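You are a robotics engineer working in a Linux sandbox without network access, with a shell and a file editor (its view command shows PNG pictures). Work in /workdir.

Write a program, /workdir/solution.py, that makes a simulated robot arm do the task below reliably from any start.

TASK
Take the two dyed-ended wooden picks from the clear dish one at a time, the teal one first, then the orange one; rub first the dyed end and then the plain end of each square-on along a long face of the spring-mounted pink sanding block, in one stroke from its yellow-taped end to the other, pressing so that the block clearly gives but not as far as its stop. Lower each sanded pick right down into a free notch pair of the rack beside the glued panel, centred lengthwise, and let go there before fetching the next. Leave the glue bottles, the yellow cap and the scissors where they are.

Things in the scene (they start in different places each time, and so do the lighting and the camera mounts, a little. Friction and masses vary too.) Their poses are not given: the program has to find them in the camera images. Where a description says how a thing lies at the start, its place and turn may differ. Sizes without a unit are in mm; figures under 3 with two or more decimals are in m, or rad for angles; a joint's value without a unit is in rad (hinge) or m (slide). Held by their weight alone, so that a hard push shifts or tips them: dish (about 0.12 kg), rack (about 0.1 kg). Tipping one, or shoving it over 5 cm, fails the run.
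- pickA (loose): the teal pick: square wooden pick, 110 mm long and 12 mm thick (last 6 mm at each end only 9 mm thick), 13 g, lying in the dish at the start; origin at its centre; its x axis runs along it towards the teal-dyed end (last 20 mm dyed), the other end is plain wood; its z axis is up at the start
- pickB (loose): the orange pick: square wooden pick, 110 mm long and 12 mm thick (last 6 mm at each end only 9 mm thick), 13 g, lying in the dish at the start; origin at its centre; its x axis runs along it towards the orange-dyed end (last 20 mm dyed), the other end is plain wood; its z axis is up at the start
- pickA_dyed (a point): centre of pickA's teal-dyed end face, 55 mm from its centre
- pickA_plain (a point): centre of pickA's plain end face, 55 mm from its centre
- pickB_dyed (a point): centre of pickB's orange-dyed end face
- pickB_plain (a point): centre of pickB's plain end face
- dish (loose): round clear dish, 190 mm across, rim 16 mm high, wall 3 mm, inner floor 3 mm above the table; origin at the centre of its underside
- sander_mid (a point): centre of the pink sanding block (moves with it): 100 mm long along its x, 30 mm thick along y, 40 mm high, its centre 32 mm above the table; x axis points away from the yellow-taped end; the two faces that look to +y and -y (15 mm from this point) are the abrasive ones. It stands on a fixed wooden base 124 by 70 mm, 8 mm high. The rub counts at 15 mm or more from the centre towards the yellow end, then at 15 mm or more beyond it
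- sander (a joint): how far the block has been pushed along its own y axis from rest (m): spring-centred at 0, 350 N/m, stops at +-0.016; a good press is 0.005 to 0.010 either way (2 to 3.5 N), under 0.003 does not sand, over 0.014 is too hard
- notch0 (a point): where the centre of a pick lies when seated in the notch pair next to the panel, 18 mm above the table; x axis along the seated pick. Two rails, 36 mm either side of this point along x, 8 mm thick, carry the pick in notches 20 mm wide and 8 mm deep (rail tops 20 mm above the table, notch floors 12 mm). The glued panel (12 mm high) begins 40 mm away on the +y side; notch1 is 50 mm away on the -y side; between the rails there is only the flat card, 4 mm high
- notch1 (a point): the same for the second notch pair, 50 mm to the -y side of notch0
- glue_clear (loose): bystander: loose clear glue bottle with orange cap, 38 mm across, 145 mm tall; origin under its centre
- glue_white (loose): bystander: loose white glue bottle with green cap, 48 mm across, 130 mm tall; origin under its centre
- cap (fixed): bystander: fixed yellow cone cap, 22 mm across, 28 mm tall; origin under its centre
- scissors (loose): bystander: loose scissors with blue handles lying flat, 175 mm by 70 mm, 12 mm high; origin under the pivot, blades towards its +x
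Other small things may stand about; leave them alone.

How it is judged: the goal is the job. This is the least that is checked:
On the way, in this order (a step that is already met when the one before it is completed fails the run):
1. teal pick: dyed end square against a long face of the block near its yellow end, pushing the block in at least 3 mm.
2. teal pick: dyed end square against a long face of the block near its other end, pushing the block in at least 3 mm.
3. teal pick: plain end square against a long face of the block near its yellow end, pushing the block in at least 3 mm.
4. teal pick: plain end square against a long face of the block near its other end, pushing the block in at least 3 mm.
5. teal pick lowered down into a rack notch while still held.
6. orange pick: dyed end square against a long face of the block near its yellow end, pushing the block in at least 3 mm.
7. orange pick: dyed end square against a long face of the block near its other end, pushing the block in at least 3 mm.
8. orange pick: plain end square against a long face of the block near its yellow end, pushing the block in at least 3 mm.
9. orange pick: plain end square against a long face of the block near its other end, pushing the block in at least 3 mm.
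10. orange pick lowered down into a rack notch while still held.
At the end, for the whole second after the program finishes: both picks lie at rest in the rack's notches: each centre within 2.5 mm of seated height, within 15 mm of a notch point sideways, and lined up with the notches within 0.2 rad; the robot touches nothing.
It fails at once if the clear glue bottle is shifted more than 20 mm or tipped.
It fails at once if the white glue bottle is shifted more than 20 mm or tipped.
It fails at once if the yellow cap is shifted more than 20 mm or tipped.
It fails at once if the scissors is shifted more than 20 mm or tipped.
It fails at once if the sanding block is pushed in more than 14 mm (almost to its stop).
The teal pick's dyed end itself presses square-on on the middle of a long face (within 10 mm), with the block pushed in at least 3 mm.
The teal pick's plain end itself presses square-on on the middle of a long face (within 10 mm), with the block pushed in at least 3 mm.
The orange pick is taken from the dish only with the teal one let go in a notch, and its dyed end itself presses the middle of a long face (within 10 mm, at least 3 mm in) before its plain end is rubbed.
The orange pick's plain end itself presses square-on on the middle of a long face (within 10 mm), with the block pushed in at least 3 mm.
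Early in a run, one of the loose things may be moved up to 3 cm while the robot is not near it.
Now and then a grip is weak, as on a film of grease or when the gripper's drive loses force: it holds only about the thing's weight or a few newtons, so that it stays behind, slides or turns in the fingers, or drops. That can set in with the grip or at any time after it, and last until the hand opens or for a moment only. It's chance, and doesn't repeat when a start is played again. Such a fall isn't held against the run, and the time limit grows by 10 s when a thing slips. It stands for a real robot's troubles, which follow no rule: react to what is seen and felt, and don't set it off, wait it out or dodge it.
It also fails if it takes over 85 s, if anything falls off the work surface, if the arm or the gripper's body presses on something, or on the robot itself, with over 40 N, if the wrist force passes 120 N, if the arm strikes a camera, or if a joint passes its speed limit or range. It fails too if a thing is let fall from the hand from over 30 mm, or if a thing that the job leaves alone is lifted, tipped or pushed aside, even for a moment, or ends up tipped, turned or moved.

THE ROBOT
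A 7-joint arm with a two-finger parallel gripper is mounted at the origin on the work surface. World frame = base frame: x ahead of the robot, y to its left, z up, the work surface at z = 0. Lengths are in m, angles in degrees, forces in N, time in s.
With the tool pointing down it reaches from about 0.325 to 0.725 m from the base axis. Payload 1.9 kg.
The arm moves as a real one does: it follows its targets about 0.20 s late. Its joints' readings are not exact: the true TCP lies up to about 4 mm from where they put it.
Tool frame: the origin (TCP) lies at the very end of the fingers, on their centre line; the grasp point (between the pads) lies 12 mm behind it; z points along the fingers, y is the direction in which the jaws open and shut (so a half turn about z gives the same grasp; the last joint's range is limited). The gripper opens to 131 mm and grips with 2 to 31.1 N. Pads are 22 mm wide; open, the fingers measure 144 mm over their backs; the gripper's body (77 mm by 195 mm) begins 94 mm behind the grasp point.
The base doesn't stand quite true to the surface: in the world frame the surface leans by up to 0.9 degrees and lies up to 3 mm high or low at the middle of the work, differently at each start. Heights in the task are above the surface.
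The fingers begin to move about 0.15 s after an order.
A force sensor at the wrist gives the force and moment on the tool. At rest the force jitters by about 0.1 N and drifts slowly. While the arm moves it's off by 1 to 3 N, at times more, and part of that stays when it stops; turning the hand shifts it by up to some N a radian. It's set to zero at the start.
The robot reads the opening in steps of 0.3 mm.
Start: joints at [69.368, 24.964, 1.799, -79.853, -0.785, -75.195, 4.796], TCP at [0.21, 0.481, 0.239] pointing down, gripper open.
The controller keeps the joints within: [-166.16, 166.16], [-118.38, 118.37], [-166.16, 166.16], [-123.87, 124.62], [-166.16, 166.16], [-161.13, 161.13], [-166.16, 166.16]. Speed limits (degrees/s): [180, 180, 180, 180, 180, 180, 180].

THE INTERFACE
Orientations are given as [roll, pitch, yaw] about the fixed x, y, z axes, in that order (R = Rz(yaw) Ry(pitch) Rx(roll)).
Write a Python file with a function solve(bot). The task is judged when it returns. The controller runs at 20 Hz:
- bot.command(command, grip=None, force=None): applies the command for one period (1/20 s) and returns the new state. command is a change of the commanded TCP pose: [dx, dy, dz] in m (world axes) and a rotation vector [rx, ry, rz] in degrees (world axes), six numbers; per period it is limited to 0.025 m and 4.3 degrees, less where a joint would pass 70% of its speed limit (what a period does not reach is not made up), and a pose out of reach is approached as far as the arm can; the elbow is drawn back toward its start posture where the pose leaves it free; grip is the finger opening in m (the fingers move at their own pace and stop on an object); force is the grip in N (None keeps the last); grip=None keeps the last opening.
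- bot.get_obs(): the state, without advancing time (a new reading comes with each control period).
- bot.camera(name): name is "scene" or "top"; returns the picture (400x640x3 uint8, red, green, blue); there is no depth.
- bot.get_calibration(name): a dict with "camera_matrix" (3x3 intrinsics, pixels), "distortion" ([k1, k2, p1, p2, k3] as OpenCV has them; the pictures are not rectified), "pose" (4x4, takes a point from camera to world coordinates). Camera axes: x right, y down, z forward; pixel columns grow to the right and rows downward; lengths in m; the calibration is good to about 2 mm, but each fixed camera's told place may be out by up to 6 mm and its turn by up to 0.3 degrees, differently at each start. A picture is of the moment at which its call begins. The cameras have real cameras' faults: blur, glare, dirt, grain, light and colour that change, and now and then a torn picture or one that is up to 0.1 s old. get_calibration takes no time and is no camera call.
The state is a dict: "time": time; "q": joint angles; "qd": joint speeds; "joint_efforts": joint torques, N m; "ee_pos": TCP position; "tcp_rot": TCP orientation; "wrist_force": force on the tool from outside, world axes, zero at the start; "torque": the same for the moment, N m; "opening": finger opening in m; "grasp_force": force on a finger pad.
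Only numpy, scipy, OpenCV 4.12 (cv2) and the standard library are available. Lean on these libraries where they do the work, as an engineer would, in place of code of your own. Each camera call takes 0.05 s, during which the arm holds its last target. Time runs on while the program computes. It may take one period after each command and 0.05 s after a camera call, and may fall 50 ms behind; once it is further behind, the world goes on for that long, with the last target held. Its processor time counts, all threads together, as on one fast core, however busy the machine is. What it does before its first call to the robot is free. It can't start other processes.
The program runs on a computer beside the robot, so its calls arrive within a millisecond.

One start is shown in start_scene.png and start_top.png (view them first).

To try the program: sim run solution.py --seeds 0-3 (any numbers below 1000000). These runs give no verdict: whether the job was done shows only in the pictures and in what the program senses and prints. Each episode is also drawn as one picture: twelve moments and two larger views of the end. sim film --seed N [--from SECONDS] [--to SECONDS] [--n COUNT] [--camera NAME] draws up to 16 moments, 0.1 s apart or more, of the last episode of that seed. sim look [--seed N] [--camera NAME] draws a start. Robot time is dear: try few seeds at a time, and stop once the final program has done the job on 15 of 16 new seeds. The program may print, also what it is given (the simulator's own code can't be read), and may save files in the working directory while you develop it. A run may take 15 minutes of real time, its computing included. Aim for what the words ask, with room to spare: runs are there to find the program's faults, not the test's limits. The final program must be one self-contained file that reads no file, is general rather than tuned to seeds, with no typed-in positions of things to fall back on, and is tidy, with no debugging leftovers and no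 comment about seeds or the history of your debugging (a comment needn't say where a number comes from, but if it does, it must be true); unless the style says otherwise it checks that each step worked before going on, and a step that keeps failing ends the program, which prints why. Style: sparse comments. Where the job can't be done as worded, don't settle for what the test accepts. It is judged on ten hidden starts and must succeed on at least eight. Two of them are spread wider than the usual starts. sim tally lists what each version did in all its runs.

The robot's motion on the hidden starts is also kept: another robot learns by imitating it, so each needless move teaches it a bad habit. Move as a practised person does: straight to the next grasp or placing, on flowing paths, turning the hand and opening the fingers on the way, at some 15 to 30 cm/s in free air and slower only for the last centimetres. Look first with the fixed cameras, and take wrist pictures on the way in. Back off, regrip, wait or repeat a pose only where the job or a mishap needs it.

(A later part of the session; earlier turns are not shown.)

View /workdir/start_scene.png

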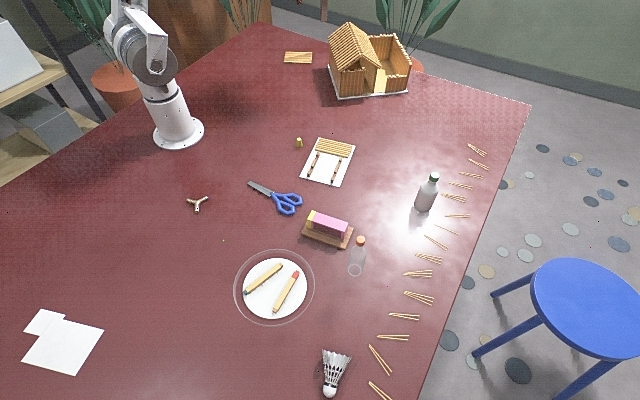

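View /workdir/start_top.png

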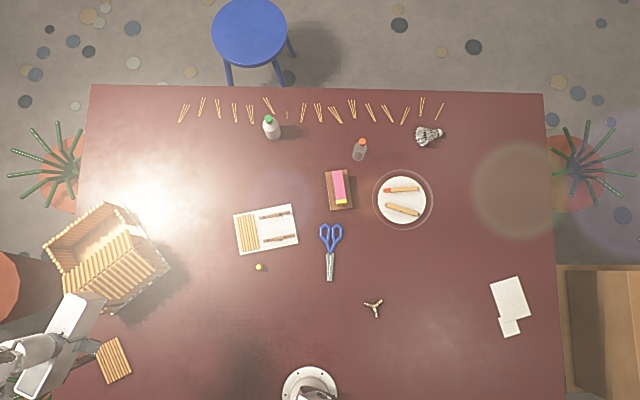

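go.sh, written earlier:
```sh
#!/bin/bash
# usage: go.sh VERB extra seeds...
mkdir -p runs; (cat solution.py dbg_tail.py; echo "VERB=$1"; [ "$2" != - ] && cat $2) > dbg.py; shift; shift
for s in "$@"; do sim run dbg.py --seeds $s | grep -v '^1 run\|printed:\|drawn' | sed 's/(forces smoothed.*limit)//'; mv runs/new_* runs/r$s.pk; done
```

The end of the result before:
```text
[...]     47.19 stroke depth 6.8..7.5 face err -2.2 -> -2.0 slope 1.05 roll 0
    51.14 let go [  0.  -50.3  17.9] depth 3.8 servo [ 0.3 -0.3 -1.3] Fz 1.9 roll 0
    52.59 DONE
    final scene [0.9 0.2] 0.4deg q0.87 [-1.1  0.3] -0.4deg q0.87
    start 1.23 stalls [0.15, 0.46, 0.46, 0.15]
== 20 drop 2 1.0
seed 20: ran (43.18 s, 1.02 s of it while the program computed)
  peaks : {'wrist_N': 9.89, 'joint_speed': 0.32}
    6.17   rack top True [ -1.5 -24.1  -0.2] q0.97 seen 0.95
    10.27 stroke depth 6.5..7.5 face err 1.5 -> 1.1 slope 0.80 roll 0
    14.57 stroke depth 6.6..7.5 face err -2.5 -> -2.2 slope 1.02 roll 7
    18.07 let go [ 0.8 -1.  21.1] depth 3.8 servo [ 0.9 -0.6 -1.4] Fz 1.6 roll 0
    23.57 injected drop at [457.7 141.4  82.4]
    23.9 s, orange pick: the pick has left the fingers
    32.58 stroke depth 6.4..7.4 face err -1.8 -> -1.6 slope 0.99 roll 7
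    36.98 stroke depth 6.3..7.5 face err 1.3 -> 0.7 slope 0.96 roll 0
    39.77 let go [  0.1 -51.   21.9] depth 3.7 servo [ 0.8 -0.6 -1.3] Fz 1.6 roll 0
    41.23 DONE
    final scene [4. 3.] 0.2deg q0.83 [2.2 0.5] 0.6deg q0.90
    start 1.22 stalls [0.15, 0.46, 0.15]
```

```bash
cd /workdir; wc solution.py; sed -n 1,620p solution.py
```

```bash
cd /workdir; sed -n 620,1300p solution.py
```

```bash
cd /workdir; cat go.sh dbg_tail.py inj.py ed.py fin.py; sim tally | tail -30
```

```text
 1249  7411 59697 solution.py
"""Sand both ends of two picks on a sprung block and lay them in a rack.

Things are found by fitting box models to both fixed cameras, which are aligned to
the arm by watching the gripper's body. Heights and the press are found by touch.
A hand pose is [x, y, z, yaw, roll]; a held pick lies along the hand's x axis.
"""
import itertools

import cv2
import numpy as np
from scipy.spatial.transform import Rotation

cv2.setNumThreads(1)

MM, DEG, TICK = 1e-3, np.pi / 180, 0.05
UP = np.array([0.0, 0.0, 1.0])

FAST, NEAR, CREEP, TURN_RATE = 0.26, 0.09, 0.025, 76 * DEG
TRAVEL_HEIGHT, REACH, WRIST_RANGE = 85 * MM, 0.725, 157 * DEG
JAWS_OPEN, GRIP_FORCE = 34 * MM, 25
GRIP_DEPTH = 4 * MM
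HALF_PICK, HALF_BLOCK, DISH_FLOOR, SEAT_HEIGHT, NOTCH_PITCH = 55 * MM, 15 * MM, 3 * MM, 18 * MM, 50 * MM
RUB_HEIGHT, HALF_STROKE, STROKE_TIME, PRESS, STANDOFF = 33 * MM, 36 * MM, 1.3, 7.5 * MM, 12 * MM
MOMENT_PER_DEPTH = 350 * 0.21
DYED, PLAIN = 1, -1
SLIDE_LIMIT = 3.5 * MM
ATTEMPTS = 6
ALONG = np.linspace(-HALF_PICK, HALF_PICK, 28)
TILTS, SLIDES = np.arange(-76, 77, 4) * DEG, np.arange(-39, 40, 3) * MM

TABLE, WHITE, WOOD, BROWN = (150, 90, 95), (240, 240, 240), (235, 195, 125), (175, 125, 90)
PINK, YELLOW = (245, 160, 215), (245, 220, 100)
# Pictures are handled as brightness, red minus green, and green minus blue.
OPPONENT = np.float32([[1 / 3, 1 / 3, 1 / 3], [1, -1, 0], [0, 1, -1]])


class Failure(Exception):
    """The job cannot go on."""


class Mishap(Exception):
    """A step did not work and may be tried again."""


class Dropped(Mishap):
    pass


class Slipped(Mishap):
    pass


class Moved(Mishap):
    pass


def rot_z(yaw):
    c, s = np.cos(yaw), np.sin(yaw)
    return np.array([[c, -s, 0], [s, c, 0], [0, 0, 1]])


def heading(yaw):
    return np.array([np.cos(yaw), np.sin(yaw), 0])


def wrap(angle):
    return (angle + np.pi) % (2 * np.pi) - np.pi


def raised(pose, height):
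    return pose + [0, 0, height, 0, 0]


# ---------------------------------------------------------------- models (mm)

def prism(colour, outline, z0, z1):
    return colour, MM * np.vstack([np.c_[outline, np.full(len(outline), z)] for z in (z0, z1)])


def box(colour, x0, x1, y0, y1, z0, z1):
    return prism(colour, [(x0, y0), (x1, y0), (x1, y1), (x0, y1)], z0, z1)


def disc(colour, radius, z0, z1):
    a = np.linspace(0, 2 * np.pi, 24, endpoint=False)
    return prism(colour, radius * np.c_[np.cos(a), np.sin(a)], z0, z1)


def placed(part, R, at):
    return part[1] @ R.T + at


DISH = [disc(WHITE, 75.5, 3, 3.5)]
RACK = [box(WHITE, -62.5, 62.5, -79.3, 101.2, 3.5, 4), box(WOOD, -54, 54, 40, 93, 4, 10.5)] + [
    box(BROWN, x - 4, x + 4, y0, y1, 4, top) for x in (-36, 36)
    for y0, y1, top in ((-72, 22, 12), (-72, -60, 20), (-40, -10, 20), (10, 22, 20))]
BLOCK = [box(BROWN, -62, 62, -35, 35, 0, 8), box(YELLOW, -50, -38, -15, 15, 12, 52),
         box(PINK, -38, 50, -15, 15, 12, 52)]
STICK = [box(WOOD, x0, x1, -6, 6, -6, 6) for x0, x1 in ((-53, -35), (-35, 35), (35, 53))]
TEAL_PICK = [box(WOOD, -52.5, 50.5, -6, 6, -6, 6), box(None, 50.5, 56, -5, 5, -6, 5)]
ORANGE_PICK = [box(WOOD, -55, 33.5, -6, 6, -6, 6), box(None, 33.5, 53, -5, 5, -6, 5)]
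BODY = [box(WHITE, -21.7, 21.7, -96.6, 96.6, 124.5, 197.5)] + [
    box(WHITE, -18.5, 18.5, y0, y1, 197.5, 197.6) for y0, y1 in ((-93.4, 0), (0, 93.4))]
PICK_HULL = box(None, -60, 60, -11, 11, -8, 10)
BLOCK_HULL = box(None, -54, 54, -19, 19, 10, 55)
RACK_HULLS = [box(None, -57, 57, 37, 96, 4, 12)] + [box(None, x - 5, x + 5, -74, 24, 4, 20) for x in (-36, 36)]
BODY_HULL = box(None, -28, 28, -102, 102, 112, 200)
BRACKET = box(None, -58, -22, -17, 17, 104, 135)
LINKS = [((0, 0, 0), (0, 0, 1)), ((0, 0.083, 0.2818), (0, 1, 0)), ((0, 0, 0.4262), (0, 0, 1)),
         ((0, -0.0745, 0), (0, -1, 0)), ((0, 0, 0.3527), (0, 0, 1)), ((0, -0.0467, 0), (0, -1, 0)),
         ((0, 0, 0), (0, 0, 1))]
TOOL_LENGTH = 0.3386
START_JOINTS = np.array([69.368, 24.964, 1.799, -79.853, -0.785, -75.195, 4.796])
LINK_SHAPES = [(1, (0, 0, 0), (0, 0, 426), 60), (2, (0, 0, 0), (0, -75, 0), 60), (3, (0, 0, 0), (0, 0, 205), 52),
               (4, (0, 20, 0), (0, 20, -140), 22), (4, (0, 38, 0), (0, -40, 0), 38),
               (5, (0, 0, 0), (0, 0, 125), 33)]
BALL = np.array([d / np.linalg.norm(d) for d in itertools.product((-1, 0, 1), repeat=3) if any(d)])


def joint_frames(joints):
    """Origin and orientation of the frame after each of the seven joints."""
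    at, R, frames = np.zeros(3), np.eye(3), []
    for (offset, axis), angle in zip(LINKS, np.radians(joints)):
        at = at + R @ offset
        R = R @ cv2.Rodrigues(angle * np.array(axis, float))[0]
        frames.append((at, R))
    return frames


def arm_hulls(obs):
    """Convex hulls around the links above the gripper's body."""
    frames = joint_frames(obs["q"])
    hulls = []
    for joint, a, b, radius in LINK_SHAPES:
        at, R = frames[joint]
        hulls.append(np.vstack([at + (end + radius * BALL) @ R.T * MM for end in (a, b)]))
    return hulls


def finger_hulls(obs):
    half = obs["opening"] / MM / 2
    parts = [box(None, -11, 11, y - 3, y + 3, 0, 115) for y in (-half - 4.5, half + 4.5)]
    return [placed(p, *hand_frame(obs)) for p in parts + [BRACKET, box(None, -20, 20, -half - 26, half + 26, 108, 122)]]


def hand_frame(obs):
    R = Rotation.from_euler("xyz", obs["tcp_rot"], degrees=True).as_matrix()
    return R * [1, -1, -1], np.array(obs["ee_pos"])


# ---------------------------------------------------------------- vision

class Camera:
    def __init__(self, name, calibration):
        self.name = name
        self.K = np.array(calibration["camera_matrix"], float)
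        self.dist = np.array(calibration["distortion"], float)
        pose = np.array(calibration["pose"], float)
        self.told_R, self.told_at = pose[:3, :3], pose[:3, 3]
        self.R, self.at = self.told_R, self.told_at
        self.backdrop = None

    def project(self, points):
        q = (points - self.at) @ self.R
        z = np.maximum(q[..., 2], 0.05)
        x, y = q[..., 0] / z, q[..., 1] / z
        k1, k2, p1, p2, k3 = self.dist
        r = np.minimum(x * x + y * y, 1.5)
        gain = 1 + r * (k1 + r * (k2 + r * k3))
        u = x * gain + 2 * p1 * x * y + p2 * (r + 2 * x * x)
        v = y * gain + 2 * p2 * x * y + p1 * (r + 2 * y * y)
        return np.stack([u, v], -1) * self.K.diagonal()[:2] + self.K[:2, 2]

    def sample(self, image, points):
        pixels = self.project(points).astype(np.float32)
        out = cv2.remap(image, pixels.reshape(-1, pixels.shape[-2], 2), None, cv2.INTER_LINEAR,
                        borderMode=cv2.BORDER_REPLICATE)
        return out.reshape(points.shape[:-1] + image.shape[2:])

    def ray(self, point):
        return (point - self.at) @ self.R


class View:
    """A picture, with the robot's state at that moment."""

    def __init__(self, cam, picture, obs):
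        self.cam, self.picture, self.obs = cam, picture, obs
        self.image = cv2.transform(np.float32(picture), OPPONENT)
        self.links = arm_hulls(obs)
        self.robot = self.links + finger_hulls(obs) + [placed(BODY_HULL, *hand_frame(obs))]

    def without_thin_things(self, around):
        """The image with pick-sized things near a point wiped out."""
        u, v = np.clip(self.cam.project(around), 0, (639, 399)).astype(int)
        window = np.s_[max(v - 60, 0):v + 60, max(u - 60, 0):u + 60]
        image = self.image.copy()
        image[window] = cv2.transform(np.float32(cv2.medianBlur(self.picture[window].copy(), 17)), OPPONENT)
        return image

    def clear_of(self, hulls):
        mask = np.ones(self.image.shape[:2], np.uint8)
        for hull in hulls:
            cv2.fillConvexPoly(mask, cv2.convexHull(np.int32(np.round(self.cam.project(hull)))), 0)
        return mask

    def share_seen(self, points, hidden=()):
        return self.cam.sample(self.clear_of(self.robot + list(hidden)), points).mean()


def grid(centre, half, step, z):
    x, y = np.meshgrid(*[c + np.arange(-h, h + step / 2, step) for c, h in zip(centre, half)])
    return np.dstack([x, y, np.full(x.shape, z)])


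def work_area(step, z):
    return grid((0.52, 0), (0.36, 0.6), step, z)


def plan_view(parts, yaw, step, half, ground):
    n = 2 * round(half / step) + 1
    image = np.full((3 * n, 3 * n, 3), ground, np.uint8)
    for part in parts:
        outline = placed(part, rot_z(yaw), 0)[len(part[1]) // 2:, :2] * 3 / step + (3 * n - 1) / 2
        cv2.fillConvexPoly(image, np.int32(outline * 16), part[0], shift=4)
    return cv2.transform(np.float32(cv2.resize(image, (n, n), interpolation=cv2.INTER_AREA)), OPPONENT)


def match(views, points, parts, half, yaws, weights, taken=()):
    """Best (score, [x, y, yaw]) of a model's plan view on the rectified pictures."""
    step, weights = points[0, 1, 0] - points[0, 0, 0], np.float32(weights)
    maps = [v.cam.sample(cv2.GaussianBlur(v.image, (3, 3), 0.6), points) * weights for v in views]
    for view, rectified in zip(views, maps):
        rectified[view.cam.sample(view.clear_of(view.robot), points) == 0] = rectified.mean((0, 1))
    edge = round(half / step)
    centres = points[edge:-edge, edge:-edge, :2]
    allowed = np.ones(centres.shape[:2], np.uint8)
    for at in taken:
        allowed[np.linalg.norm(centres - at[:2], axis=2) < 0.11] = 0
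    found = []
    for yaw in yaws:
        template = plan_view(parts, yaw, step, half, TABLE) * weights
        score = sum(cv2.matchTemplate(m, template, cv2.TM_CCOEFF_NORMED) for m in maps) / len(maps)
        _, peak, _, (u, v) = cv2.minMaxLoc(score, allowed)
        found.append((peak, np.r_[centres[v, u], yaw]))
    return max(found, key=lambda f: f[0])


def render(cam, parts, R, at, corner, size):
    """Share of each pixel covered by each visible face; layer 0 is the background."""
    fine = 4
    labels = np.zeros((size[1] * fine, size[0] * fine), np.uint8)
    eye = (cam.at - at) @ R
    count = 0
    for part in sorted(parts, key=lambda p: (p[1][-1, 2], -np.linalg.norm(p[1].mean(0) - eye))):
        v = part[1]
        n = len(v) // 2
        px = np.int32(((cam.project(placed(part, R, at)) - corner + 0.5) * fine - 0.5) * 16)
        faces = [np.arange(n, 2 * n)]
        for i in range(n if v[-1, 2] - v[0, 2] > MM else 0):
            j = (i + 1) % n
            edge, to_eye = v[j] - v[i], eye - v[i]
            if edge[1] * to_eye[0] > edge[0] * to_eye[1]:
                faces.insert(0, [i, j, j + n, i + n])
        for face in faces:
            count += 1
            cv2.fillConvexPoly(labels, px[face], count, shift=4)
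    layers = [cv2.resize(cv2.compare(labels, k, cv2.CMP_EQ), size, interpolation=cv2.INTER_AREA)
              for k in range(count + 1)]
    return np.dstack(layers).astype(np.float32) / 255


def fit(view, parts, pose, x, weights, hidden, backdrop=None, blurs=(2.5, 2, 1.5, 1, 0.6, 0.6)):
    """Refine x so that the model at pose(x), each face in a free colour, explains the picture.

    Returns x, its covariance and the share of the contrast explained (0 if out of sight).
    """
    cam, x = view.cam, np.array(x, float)
    unseen = x, np.eye(len(x)), 0.0

    def outline(x):
        return cam.project(np.vstack([placed(p, *pose(x)) for p in parts]))

    px = outline(x)
    lo = np.maximum(px.min(0) - 10, 0).astype(int)
    hi = np.minimum(px.max(0) + 11, view.image.shape[1::-1]).astype(int)
    if min(hi - lo) < 12:
        return unseen
    size, window = tuple(int(n) for n in hi - lo), np.s_[lo[1]:hi[1], lo[0]:hi[0]]
    free = view.clear_of(hidden)[window]
    flows = [np.linalg.lstsq(np.c_[px - lo, np.ones(len(px))], (outline(x + d) - px) / 1e-4, rcond=1e-4)[0]
             for d in 1e-4 * np.eye(len(x))]
    for blur in blurs:
        cover = render(cam, parts, *pose(x), lo, size)
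        near = cv2.dilate(np.uint8(cover[..., 0] < 0.9), None, iterations=int(2.5 + blur))
        use = (near & free) > 0
        if use.sum() < 60:
            return unseen
        cover = cv2.GaussianBlur(cover, (0, 0), np.hypot(blur, 0.6))
        seen = cv2.GaussianBlur(view.image[window], (0, 0), blur)[use] * np.float32(weights)
        v, u = np.nonzero(use)
        ground = np.c_[u - u.mean(), v - v.mean()] / 20
        if backdrop is not None:
            ground = np.c_[ground, cv2.GaussianBlur(backdrop[window], (0, 0), blur)[use] / 50]
        basis = np.c_[cover[use], ground * cover[use][:, :1]]
        trust = np.ones((len(seen), 1))
        for _ in range(2):
            w = trust
            solver = np.linalg.inv(basis.T @ (w * basis) + 0.01 * np.eye(basis.shape[1])) @ (w * basis).T
            colours = solver @ seen
            error = seen - basis @ colours
            e2 = (error ** 2).sum(1, keepdims=True)
            trust = 1 / (1 + e2 / (6 * np.median(e2) + 10))
        layers = cover.shape[2]
        behind = colours[0] + ground @ colours[layers:]
        du, dv = [g[:, 1:] @ colours[1:layers] + g[:, :1] * behind
                  for g in (g[use] for g in np.gradient(cover, axis=(1, 0)))]
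        moves = [np.c_[u, v, np.ones(len(u))] @ flow for flow in flows]
        J = [-du * m[:, :1] - dv * m[:, 1:] for m in moves]
        J = np.array([((j - basis @ (solver @ j)) * np.sqrt(w)).ravel() for j in J])
        info = J @ J.T + 1e3 * np.eye(len(x))
        x = x + np.linalg.solve(info, J @ (error * np.sqrt(w)).ravel())
    plain = np.c_[np.ones(len(u)), ground]
    contrast = seen - plain @ np.linalg.lstsq(plain, seen, rcond=None)[0]
    noise = (w * e2).mean() + 4
    return x, np.linalg.inv(info) * 6 * noise, 1 - noise / ((w * contrast ** 2).sum(1).mean() + 4)


def woodiness(image):
    return image[..., 2] / (image[..., 0] + 30)


def find_sticks(maps, points, count):
    """The strongest pick-sized ridges in rectified maps, as (score, [x, y, yaw])."""
    step = points[0, 1, 0] - points[0, 0, 0]
    offsets = grid((0, 0), (0.06, 0.06), step, 0)
    yaws = np.arange(0, 180, 7.5) * DEG
    scores = []
    for yaw in yaws:
        along, across = np.moveaxis(offsets @ rot_z(yaw), 2, 0)[:2]
        halves = []
        for side in (-1, 1):
            length = np.clip(1 - abs(along - side * 25 * MM) / (25 * MM), 0, 0.1)
            core, flanks = (length * np.exp(-((abs(across) - c) / (5 * MM)) ** 2) for c in (0, 16 * MM))
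            halves.append(cv2.filter2D(maps, -1, core / core.sum() - flanks / flanks.sum()))
        scores.append(np.minimum(*halves) + sum(halves) / 2)
    scores = np.array(scores)
    found = []
    for _ in range(count):
        k, v, u = np.unravel_index(scores.argmax(), scores.shape)
        found.append((scores[k, v, u], np.r_[points[v, u, :2], yaws[k]]))
        local = abs((points - points[v, u]) @ rot_z(yaws[k]))
        scores[:, (local[..., 0] < 0.08) & (local[..., 1] < 0.022)] = -np.inf
    return found


class Alignment:
    """Errors of the cameras' told poses and the lie of the table, in the arm's own frame."""

    MIDDLE = np.array([0.53, 0.0])
    SPREAD = np.array(2 * ([4.5 * MM] * 3 + [0.2 * DEG] * 3) + [3 * MM, 0.45 * DEG, 0.45 * DEG] + [1.0] * 6)

    def __init__(self, cams):
        self.cams, self.rows, self.plane = cams, [], np.zeros(3)

    def surface(self, at):
        return self.plane @ np.r_[1, at[:2] - self.MIDDLE]

    def _sight_line(self, cam, ray):
        d = cam.told_R @ ray
        across = np.c_[np.eye(2), -d[:2] / d[2]]
        A = np.zeros((2, len(self.SPREAD)))
        i = 6 * self.cams.index(cam)
        A[:, i:i + 6] = -across @ np.c_[np.eye(3), np.cross(np.eye(3), d).T]
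        return A, across, cam.told_at + d

    def add_hand(self, cam, ray, point, cov, velocity):
        A, across, told = self._sight_line(cam, ray)
        smear = 0.02 * across @ velocity
        self.rows.append((A, across @ (told - point), cov + np.outer(smear, smear), told))

    def add_landmark(self, index, cam, ray, height, cov):
        A, across, told = self._sight_line(cam, ray)
        A[:, 12:15] = np.outer(across[:, 2], np.r_[1, told[:2] - self.MIDDLE])
        A[:, 15 + 2 * index:17 + 2 * index] = np.eye(2)
        self.rows.append((A, across @ (told - height * UP), cov, told))

    def add_touch(self, point, spread):
        A = np.zeros((1, len(self.SPREAD)))
        A[0, 12:15] = np.r_[1, point[:2] - self.MIDDLE]
        self.rows.append((A, point[2:], np.eye(1) * spread ** 2, point))

    def solve(self, near):
        """Robust linear fit that favours what was measured close to `near`."""
        blocks = []
        for A, b, cov, at in self.rows:
            cov = cov + np.eye(len(b)) * (0.007 * np.linalg.norm(at[:2] - near[:2])) ** 2
            blocks.append(np.linalg.solve(np.linalg.cholesky(cov), np.c_[A * self.SPREAD, b]))
        system = np.vstack(blocks)
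        A, b = system[:, :-1], system[:, -1]
        owner = np.repeat(np.arange(len(blocks)), [len(block) for block in blocks])
        w = np.ones(len(b))
        for _ in range(8):
            x = np.linalg.solve(A.T @ (w[:, None] * A) + np.eye(A.shape[1]), A.T @ (w * b))
            w = 1 / (1 + np.bincount(owner, (A @ x - b) ** 2) / 5)[owner]
        x = x * self.SPREAD
        for cam, error in zip(self.cams, x[:12].reshape(2, 6)):
            cam.at = cam.told_at + error[:3]
            cam.R = Rotation.from_rotvec(error[3:]).as_matrix() @ cam.told_R
        self.plane = x[12:15]


class Thing:
    """Kept as lines of sight, so that its place follows the cameras' alignment."""

    def __init__(self, name, parts, weights, eye_level, floor, alignment):
        self.name, self.parts, self.weights, self.alignment = name, parts, weights, alignment
        self.eye_level, self.level, self.floor = eye_level, 0.0, floor
        self.sightings = {}

    def measure(self, view, guess, hidden=(), **options):
        z = self.alignment.surface(guess) + self.level
        x, cov, quality = fit(view, self.parts, lambda x: (rot_z(x[2]), np.r_[x[:2], z]), guess,
                              self.weights, view.robot + list(hidden), **options)
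        ray = view.cam.ray(np.r_[x[:2], z + self.eye_level])
        return x, quality, (ray, x[2], cov + np.diag([self.floor, self.floor, 0.3 * DEG]) ** 2)

    def where(self, only=None):
        """[x, y, yaw] by all sightings, or by one camera's."""
        total, info = np.zeros(3), np.zeros((3, 3))
        first_yaw = next(iter(self.sightings.values()))[1]
        for cam in [only] if only else self.sightings:
            ray, yaw, cov = self.sightings[cam]
            d = cam.R @ ray
            z = self.alignment.surface(cam.at + d) + self.level + self.eye_level
            xy = (cam.at + d * (z - cam.at[2]) / d[2])[:2]
            slant = np.r_[d[:2] / d[2], 0] * 1.2 * MM
            weight = np.linalg.inv(cov + np.outer(slant, slant))
            total += weight @ np.r_[xy, first_yaw + wrap(yaw - first_yaw)]
            info += weight
        return np.linalg.solve(info, total)

    def frame(self):
        x = self.where()
        return rot_z(x[2]), np.r_[x[:2], self.alignment.surface(x) + self.level]

    def share_seen(self, view):
        corners = np.vstack([placed(p, *self.frame()) for p in self.parts])
        return view.share_seen(np.vstack([corners, (corners + corners.mean(0)) / 2]))


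class Pick(Thing):
    def __init__(self, name, model, alignment):
        super().__init__(name, STICK, (0.15, 1, 1.5), 3 * MM, 1.2 * MM, alignment)
        self.level, self.model = DISH_FLOOR + 6 * MM, model
        self.ends_to_rub = [DYED, PLAIN]
        self.home, self.awkward, self.racked = None, False, False

    def measure(self, view, guess, hidden=(), **options):
        backdrop = None if self.racked else view.without_thin_things(np.r_[guess[:2], 0])
        return super().measure(view, guess, hidden, backdrop=backdrop, **options)

    def fills(self, view, x):
        """Whether wood shows at both ends of a pick at [x, y, yaw]."""
        low, high = self.model[0][1][:2, 0]
        points = grid(((low + high) / 2, 0), ((high - low) / 2 - 5 * MM, 2 * MM), 2 * MM, 0)
        points = points @ rot_z(x[2]).T + [x[0], x[1], self.frame()[1][2] + self.eye_level]
        yellow, left, right = (view.cam.sample(view.image[..., 2], points + side * heading(x[2] + np.pi / 2)).mean(0)
                               for side in (0, 18 * MM, -18 * MM))
        yellow = yellow - np.median(np.minimum(left, right))
        seen = view.cam.sample(view.clear_of(view.robot), points).min(0) > 0
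        return all(not seen[end].all() or yellow[end].mean() > 0.3 * np.median(yellow) for end in (np.s_[:3], np.s_[-3:]))

    def turn_round(self):
        self.sightings = {cam: (ray, yaw + np.pi, cov) for cam, (ray, yaw, cov) in self.sightings.items()}

    def dye(self, views):
        """How orange and how teal the +x and the -x end look."""
        R, at = self.frame()
        points = grid((0, 0), (56 * MM, 3 * MM), MM, 4 * MM)
        x = points[0, :, 0]
        orange, teal = np.zeros(2), np.zeros(2)
        for view in views:
            colours = view.cam.sample(view.image, points @ R.T + at).mean(0)
            seen = view.cam.sample(view.clear_of(view.robot), points @ R.T + at).min(0) > 0
            ends = [(side * x > 37 * MM) & (side * x < 50 * MM) for side in (1, -1)]
            tips = [(side * x > 48.5 * MM) & (side * x < 56 * MM) for side in (1, -1)]
            if seen[abs(x) > 37 * MM].all():
                redness = colours[:, 1] - np.median(colours[abs(x) < 33 * MM, 1])
                greenness = colours @ [-0.06, -1, 0.23]
                orange += [redness[end].mean() for end in ends]
                teal += [greenness[tip].mean() for tip in tips]
        return orange, teal


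class Scene:
    def __init__(self, arm):
        self.arm = arm
        self.cams = [Camera(name, arm.bot.get_calibration(name)) for name in ("top", "scene")]
        self.alignment = align = Alignment(self.cams)
        self.dish = Thing("dish", DISH, (1, 0.7, 0.2), 3 * MM, 1.0 * MM, align)
        self.rack = Thing("rack", RACK, (1, 1, 1), 6 * MM, 0.6 * MM, align)
        self.block = Thing("sanding block", BLOCK, (0.4, 1, 1), 45 * MM, 0.8 * MM, align)
        self.teal = Pick("teal pick", TEAL_PICK, align)
        self.orange = Pick("orange pick", ORANGE_PICK, align)
        self.small_things, self.house = {}, np.zeros((0, 4))

    def look(self, cam, frames=1):
        obs = self.arm.bot.get_obs()
        pictures = [self.arm.bot.camera(cam.name) for _ in range(frames)]
        return View(cam, pictures[0] if frames == 1 else np.sort(pictures, axis=0)[frames // 2], obs)

    def look_with_both(self, frames=3):
        return [self.look(cam, frames) for cam in self.cams]

    def other(self, pick):
        return self.orange if pick is self.teal else self.teal

    def survey(self):
        views = self.look_with_both()
        turns = np.arange(0, 360, 15) * DEG
        taken = []
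        for index, (thing, parts, half, yaws, weights) in enumerate((
                (self.rack, RACK, 0.11, turns, (1, 1, 1.5)),
                (self.dish, DISH, 0.095, [0], (1, 1, 0.5)),
                (self.block, BLOCK[1:], 0.06, turns, (0.5, 0.5, 1.5)))):
            score, guess = match(views, work_area(6 * MM, thing.eye_level + 3 * MM), parts, half, yaws,
                                 weights, taken)
            if score < 0.3 or not self.settle(thing, views, guess, 0.5):
                raise Mishap(f"the {thing.name} is not to be seen")
            taken.append(guess)
            for cam, (ray, _, cov) in thing.sightings.items():
                self.alignment.add_landmark(index, cam, ray, thing.eye_level, cov[:2, :2])
        self.alignment.solve(self.dish.where())
        for view in views:
            view.cam.backdrop = view.image
        if not self.find_both_picks(views):
            raise Mishap("the two picks are not to be seen in the dish")
        self.find_house(views[0])
        self.find_small_things(views)

    def settle(self, thing, views, guess, least_quality, tolerance=25 * MM, **options):
        sightings = {}
        for view in views:
            x, quality, sighting = thing.measure(view, guess, **options)
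            if quality > least_quality and np.linalg.norm((x - guess)[:2]) < tolerance:
                sightings[view.cam] = sighting
        if sightings:
            thing.sightings = sightings
        return bool(sightings)

    def find_both_picks(self, views):
        points = grid(self.dish.where()[:2], (0.12, 0.12), 2.5 * MM, self.dish.frame()[1][2] + 12 * MM)
        sticks = [Pick("pick", STICK, self.alignment) for _ in range(2)]
        wood = self.wood_map(views, points) * (np.linalg.norm(points[..., :2] - self.dish.where()[:2], axis=2) < 0.095)
        for stick, (score, guess) in zip(sticks, find_sticks(wood, points, 2)):
            if score < 2 or not self.settle(stick, views, guess, 0.3, 14 * MM, blurs=(1.2, 1, 0.7, 0.6, 0.6)):
                return False
        sticks.sort(key=lambda stick: stick.dye(views)[0].max())
        for pick, stick in zip((self.teal, self.orange), sticks):
            pick.sightings = stick.sightings
            self.orient(pick, views)
        return True

    def orient(self, pick, views, bias=0.0):
        orange, teal = pick.dye(views)
        ends = teal if pick is self.teal else orange
        if ends[0] - ends[1] + bias < 0:
            pick.turn_round()
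        pick.parts = pick.model
        self.settle(pick, views, pick.where(), 0.3, 14 * MM, hidden=self.screens(),
                    blurs=(1.5, 1.5, 1, 1, 0.6, 0.6))

    def screens(self):
        """Things that hide a pick or would be taken for part of one."""
        return [placed(BLOCK_HULL, *self.block.frame()), placed(RACK_HULLS[0], *self.rack.frame())]

    def wood_map(self, views, points, only_new=False):
        """Yellowness of the surface at `points`, averaged over the cameras that see them."""
        total, count = 0, 0
        for view in views:
            yellow = view.cam.sample(view.image[..., 2], points)
            yellow = yellow - np.median(yellow)
            if only_new:
                now, before = (view.cam.sample(image, points) for image in (view.image, view.cam.backdrop))
                gain = np.median(now[..., 0] / (before[..., 0] + 1))
                yellow = np.minimum(yellow, 0.6 * np.linalg.norm(now - gain * before, axis=2))
            seen = view.cam.sample(view.clear_of(view.robot + self.screens()), points)
            total, count = total + np.maximum(yellow, 0) * seen, count + seen
        return total / np.maximum(count, 1)

    def find_small_things(self, views):
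        """The bottles by their caps, and the yellow cap, as upright cylinders [x, y, radius, top]."""
        kinds = {"white bottle": (0.125, (0, -1, 0.3), [(0.024, 0.105), (0.014, 0.13)]),
                 "clear bottle": (0.14, (0, 0.2, 1), [(0.019, 0.12), (0.013, 0.145)]),
                 "yellow cap": (0.02, (0, -0.5, 1), [(0.011, 0.028)])}
        for name, (z, colour, cylinders) in kinds.items():
            known = self.small_things.get(name)
            points = work_area(5 * MM, z) if known is None else grid(known[0, :2], (0.04, 0.04), 4 * MM, z)
            if known is not None and min(view.share_seen(points) for view in views) < 0.9:
                continue
            spots = []
            for view in views:
                tint = cv2.transform(view.image, np.float32([colour]))
                tint = np.maximum(tint, np.percentile(view.cam.sample(tint, points), 20))
                spots.append(view.cam.sample(cv2.blur(tint, (5, 5)) - cv2.blur(tint, (17, 17)), points))
            score = np.sqrt(np.prod(np.maximum(spots, 0), axis=0))
            for thing, radius in ((self.rack, 0.11), (self.dish, 0.09), (self.block, 0.072)):
                score[np.linalg.norm(points[..., :2] - thing.where()[:2], axis=2) < radius] = 0
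            for x, y, _, _ in self.house[::3]:
                score[np.hypot(points[..., 0] - x, points[..., 1] - y) < 0.03] = 0
            if score.max() > 6:
                at = points.reshape(-1, 3)[score.argmax(), :2]
                self.small_things[name] = np.array([[*at, r, top] for r, top in cylinders])

    def find_house(self, view):
        """Any large wooden thing other than the rack is taken as tall."""
        points = grid((0.5, 0), (0.4, 0.7), 10 * MM, 0)
        yellow = view.cam.sample(cv2.blur(view.image[..., 2], (5, 5)), points)
        wood = np.uint8(yellow > np.median(yellow) + 15)
```

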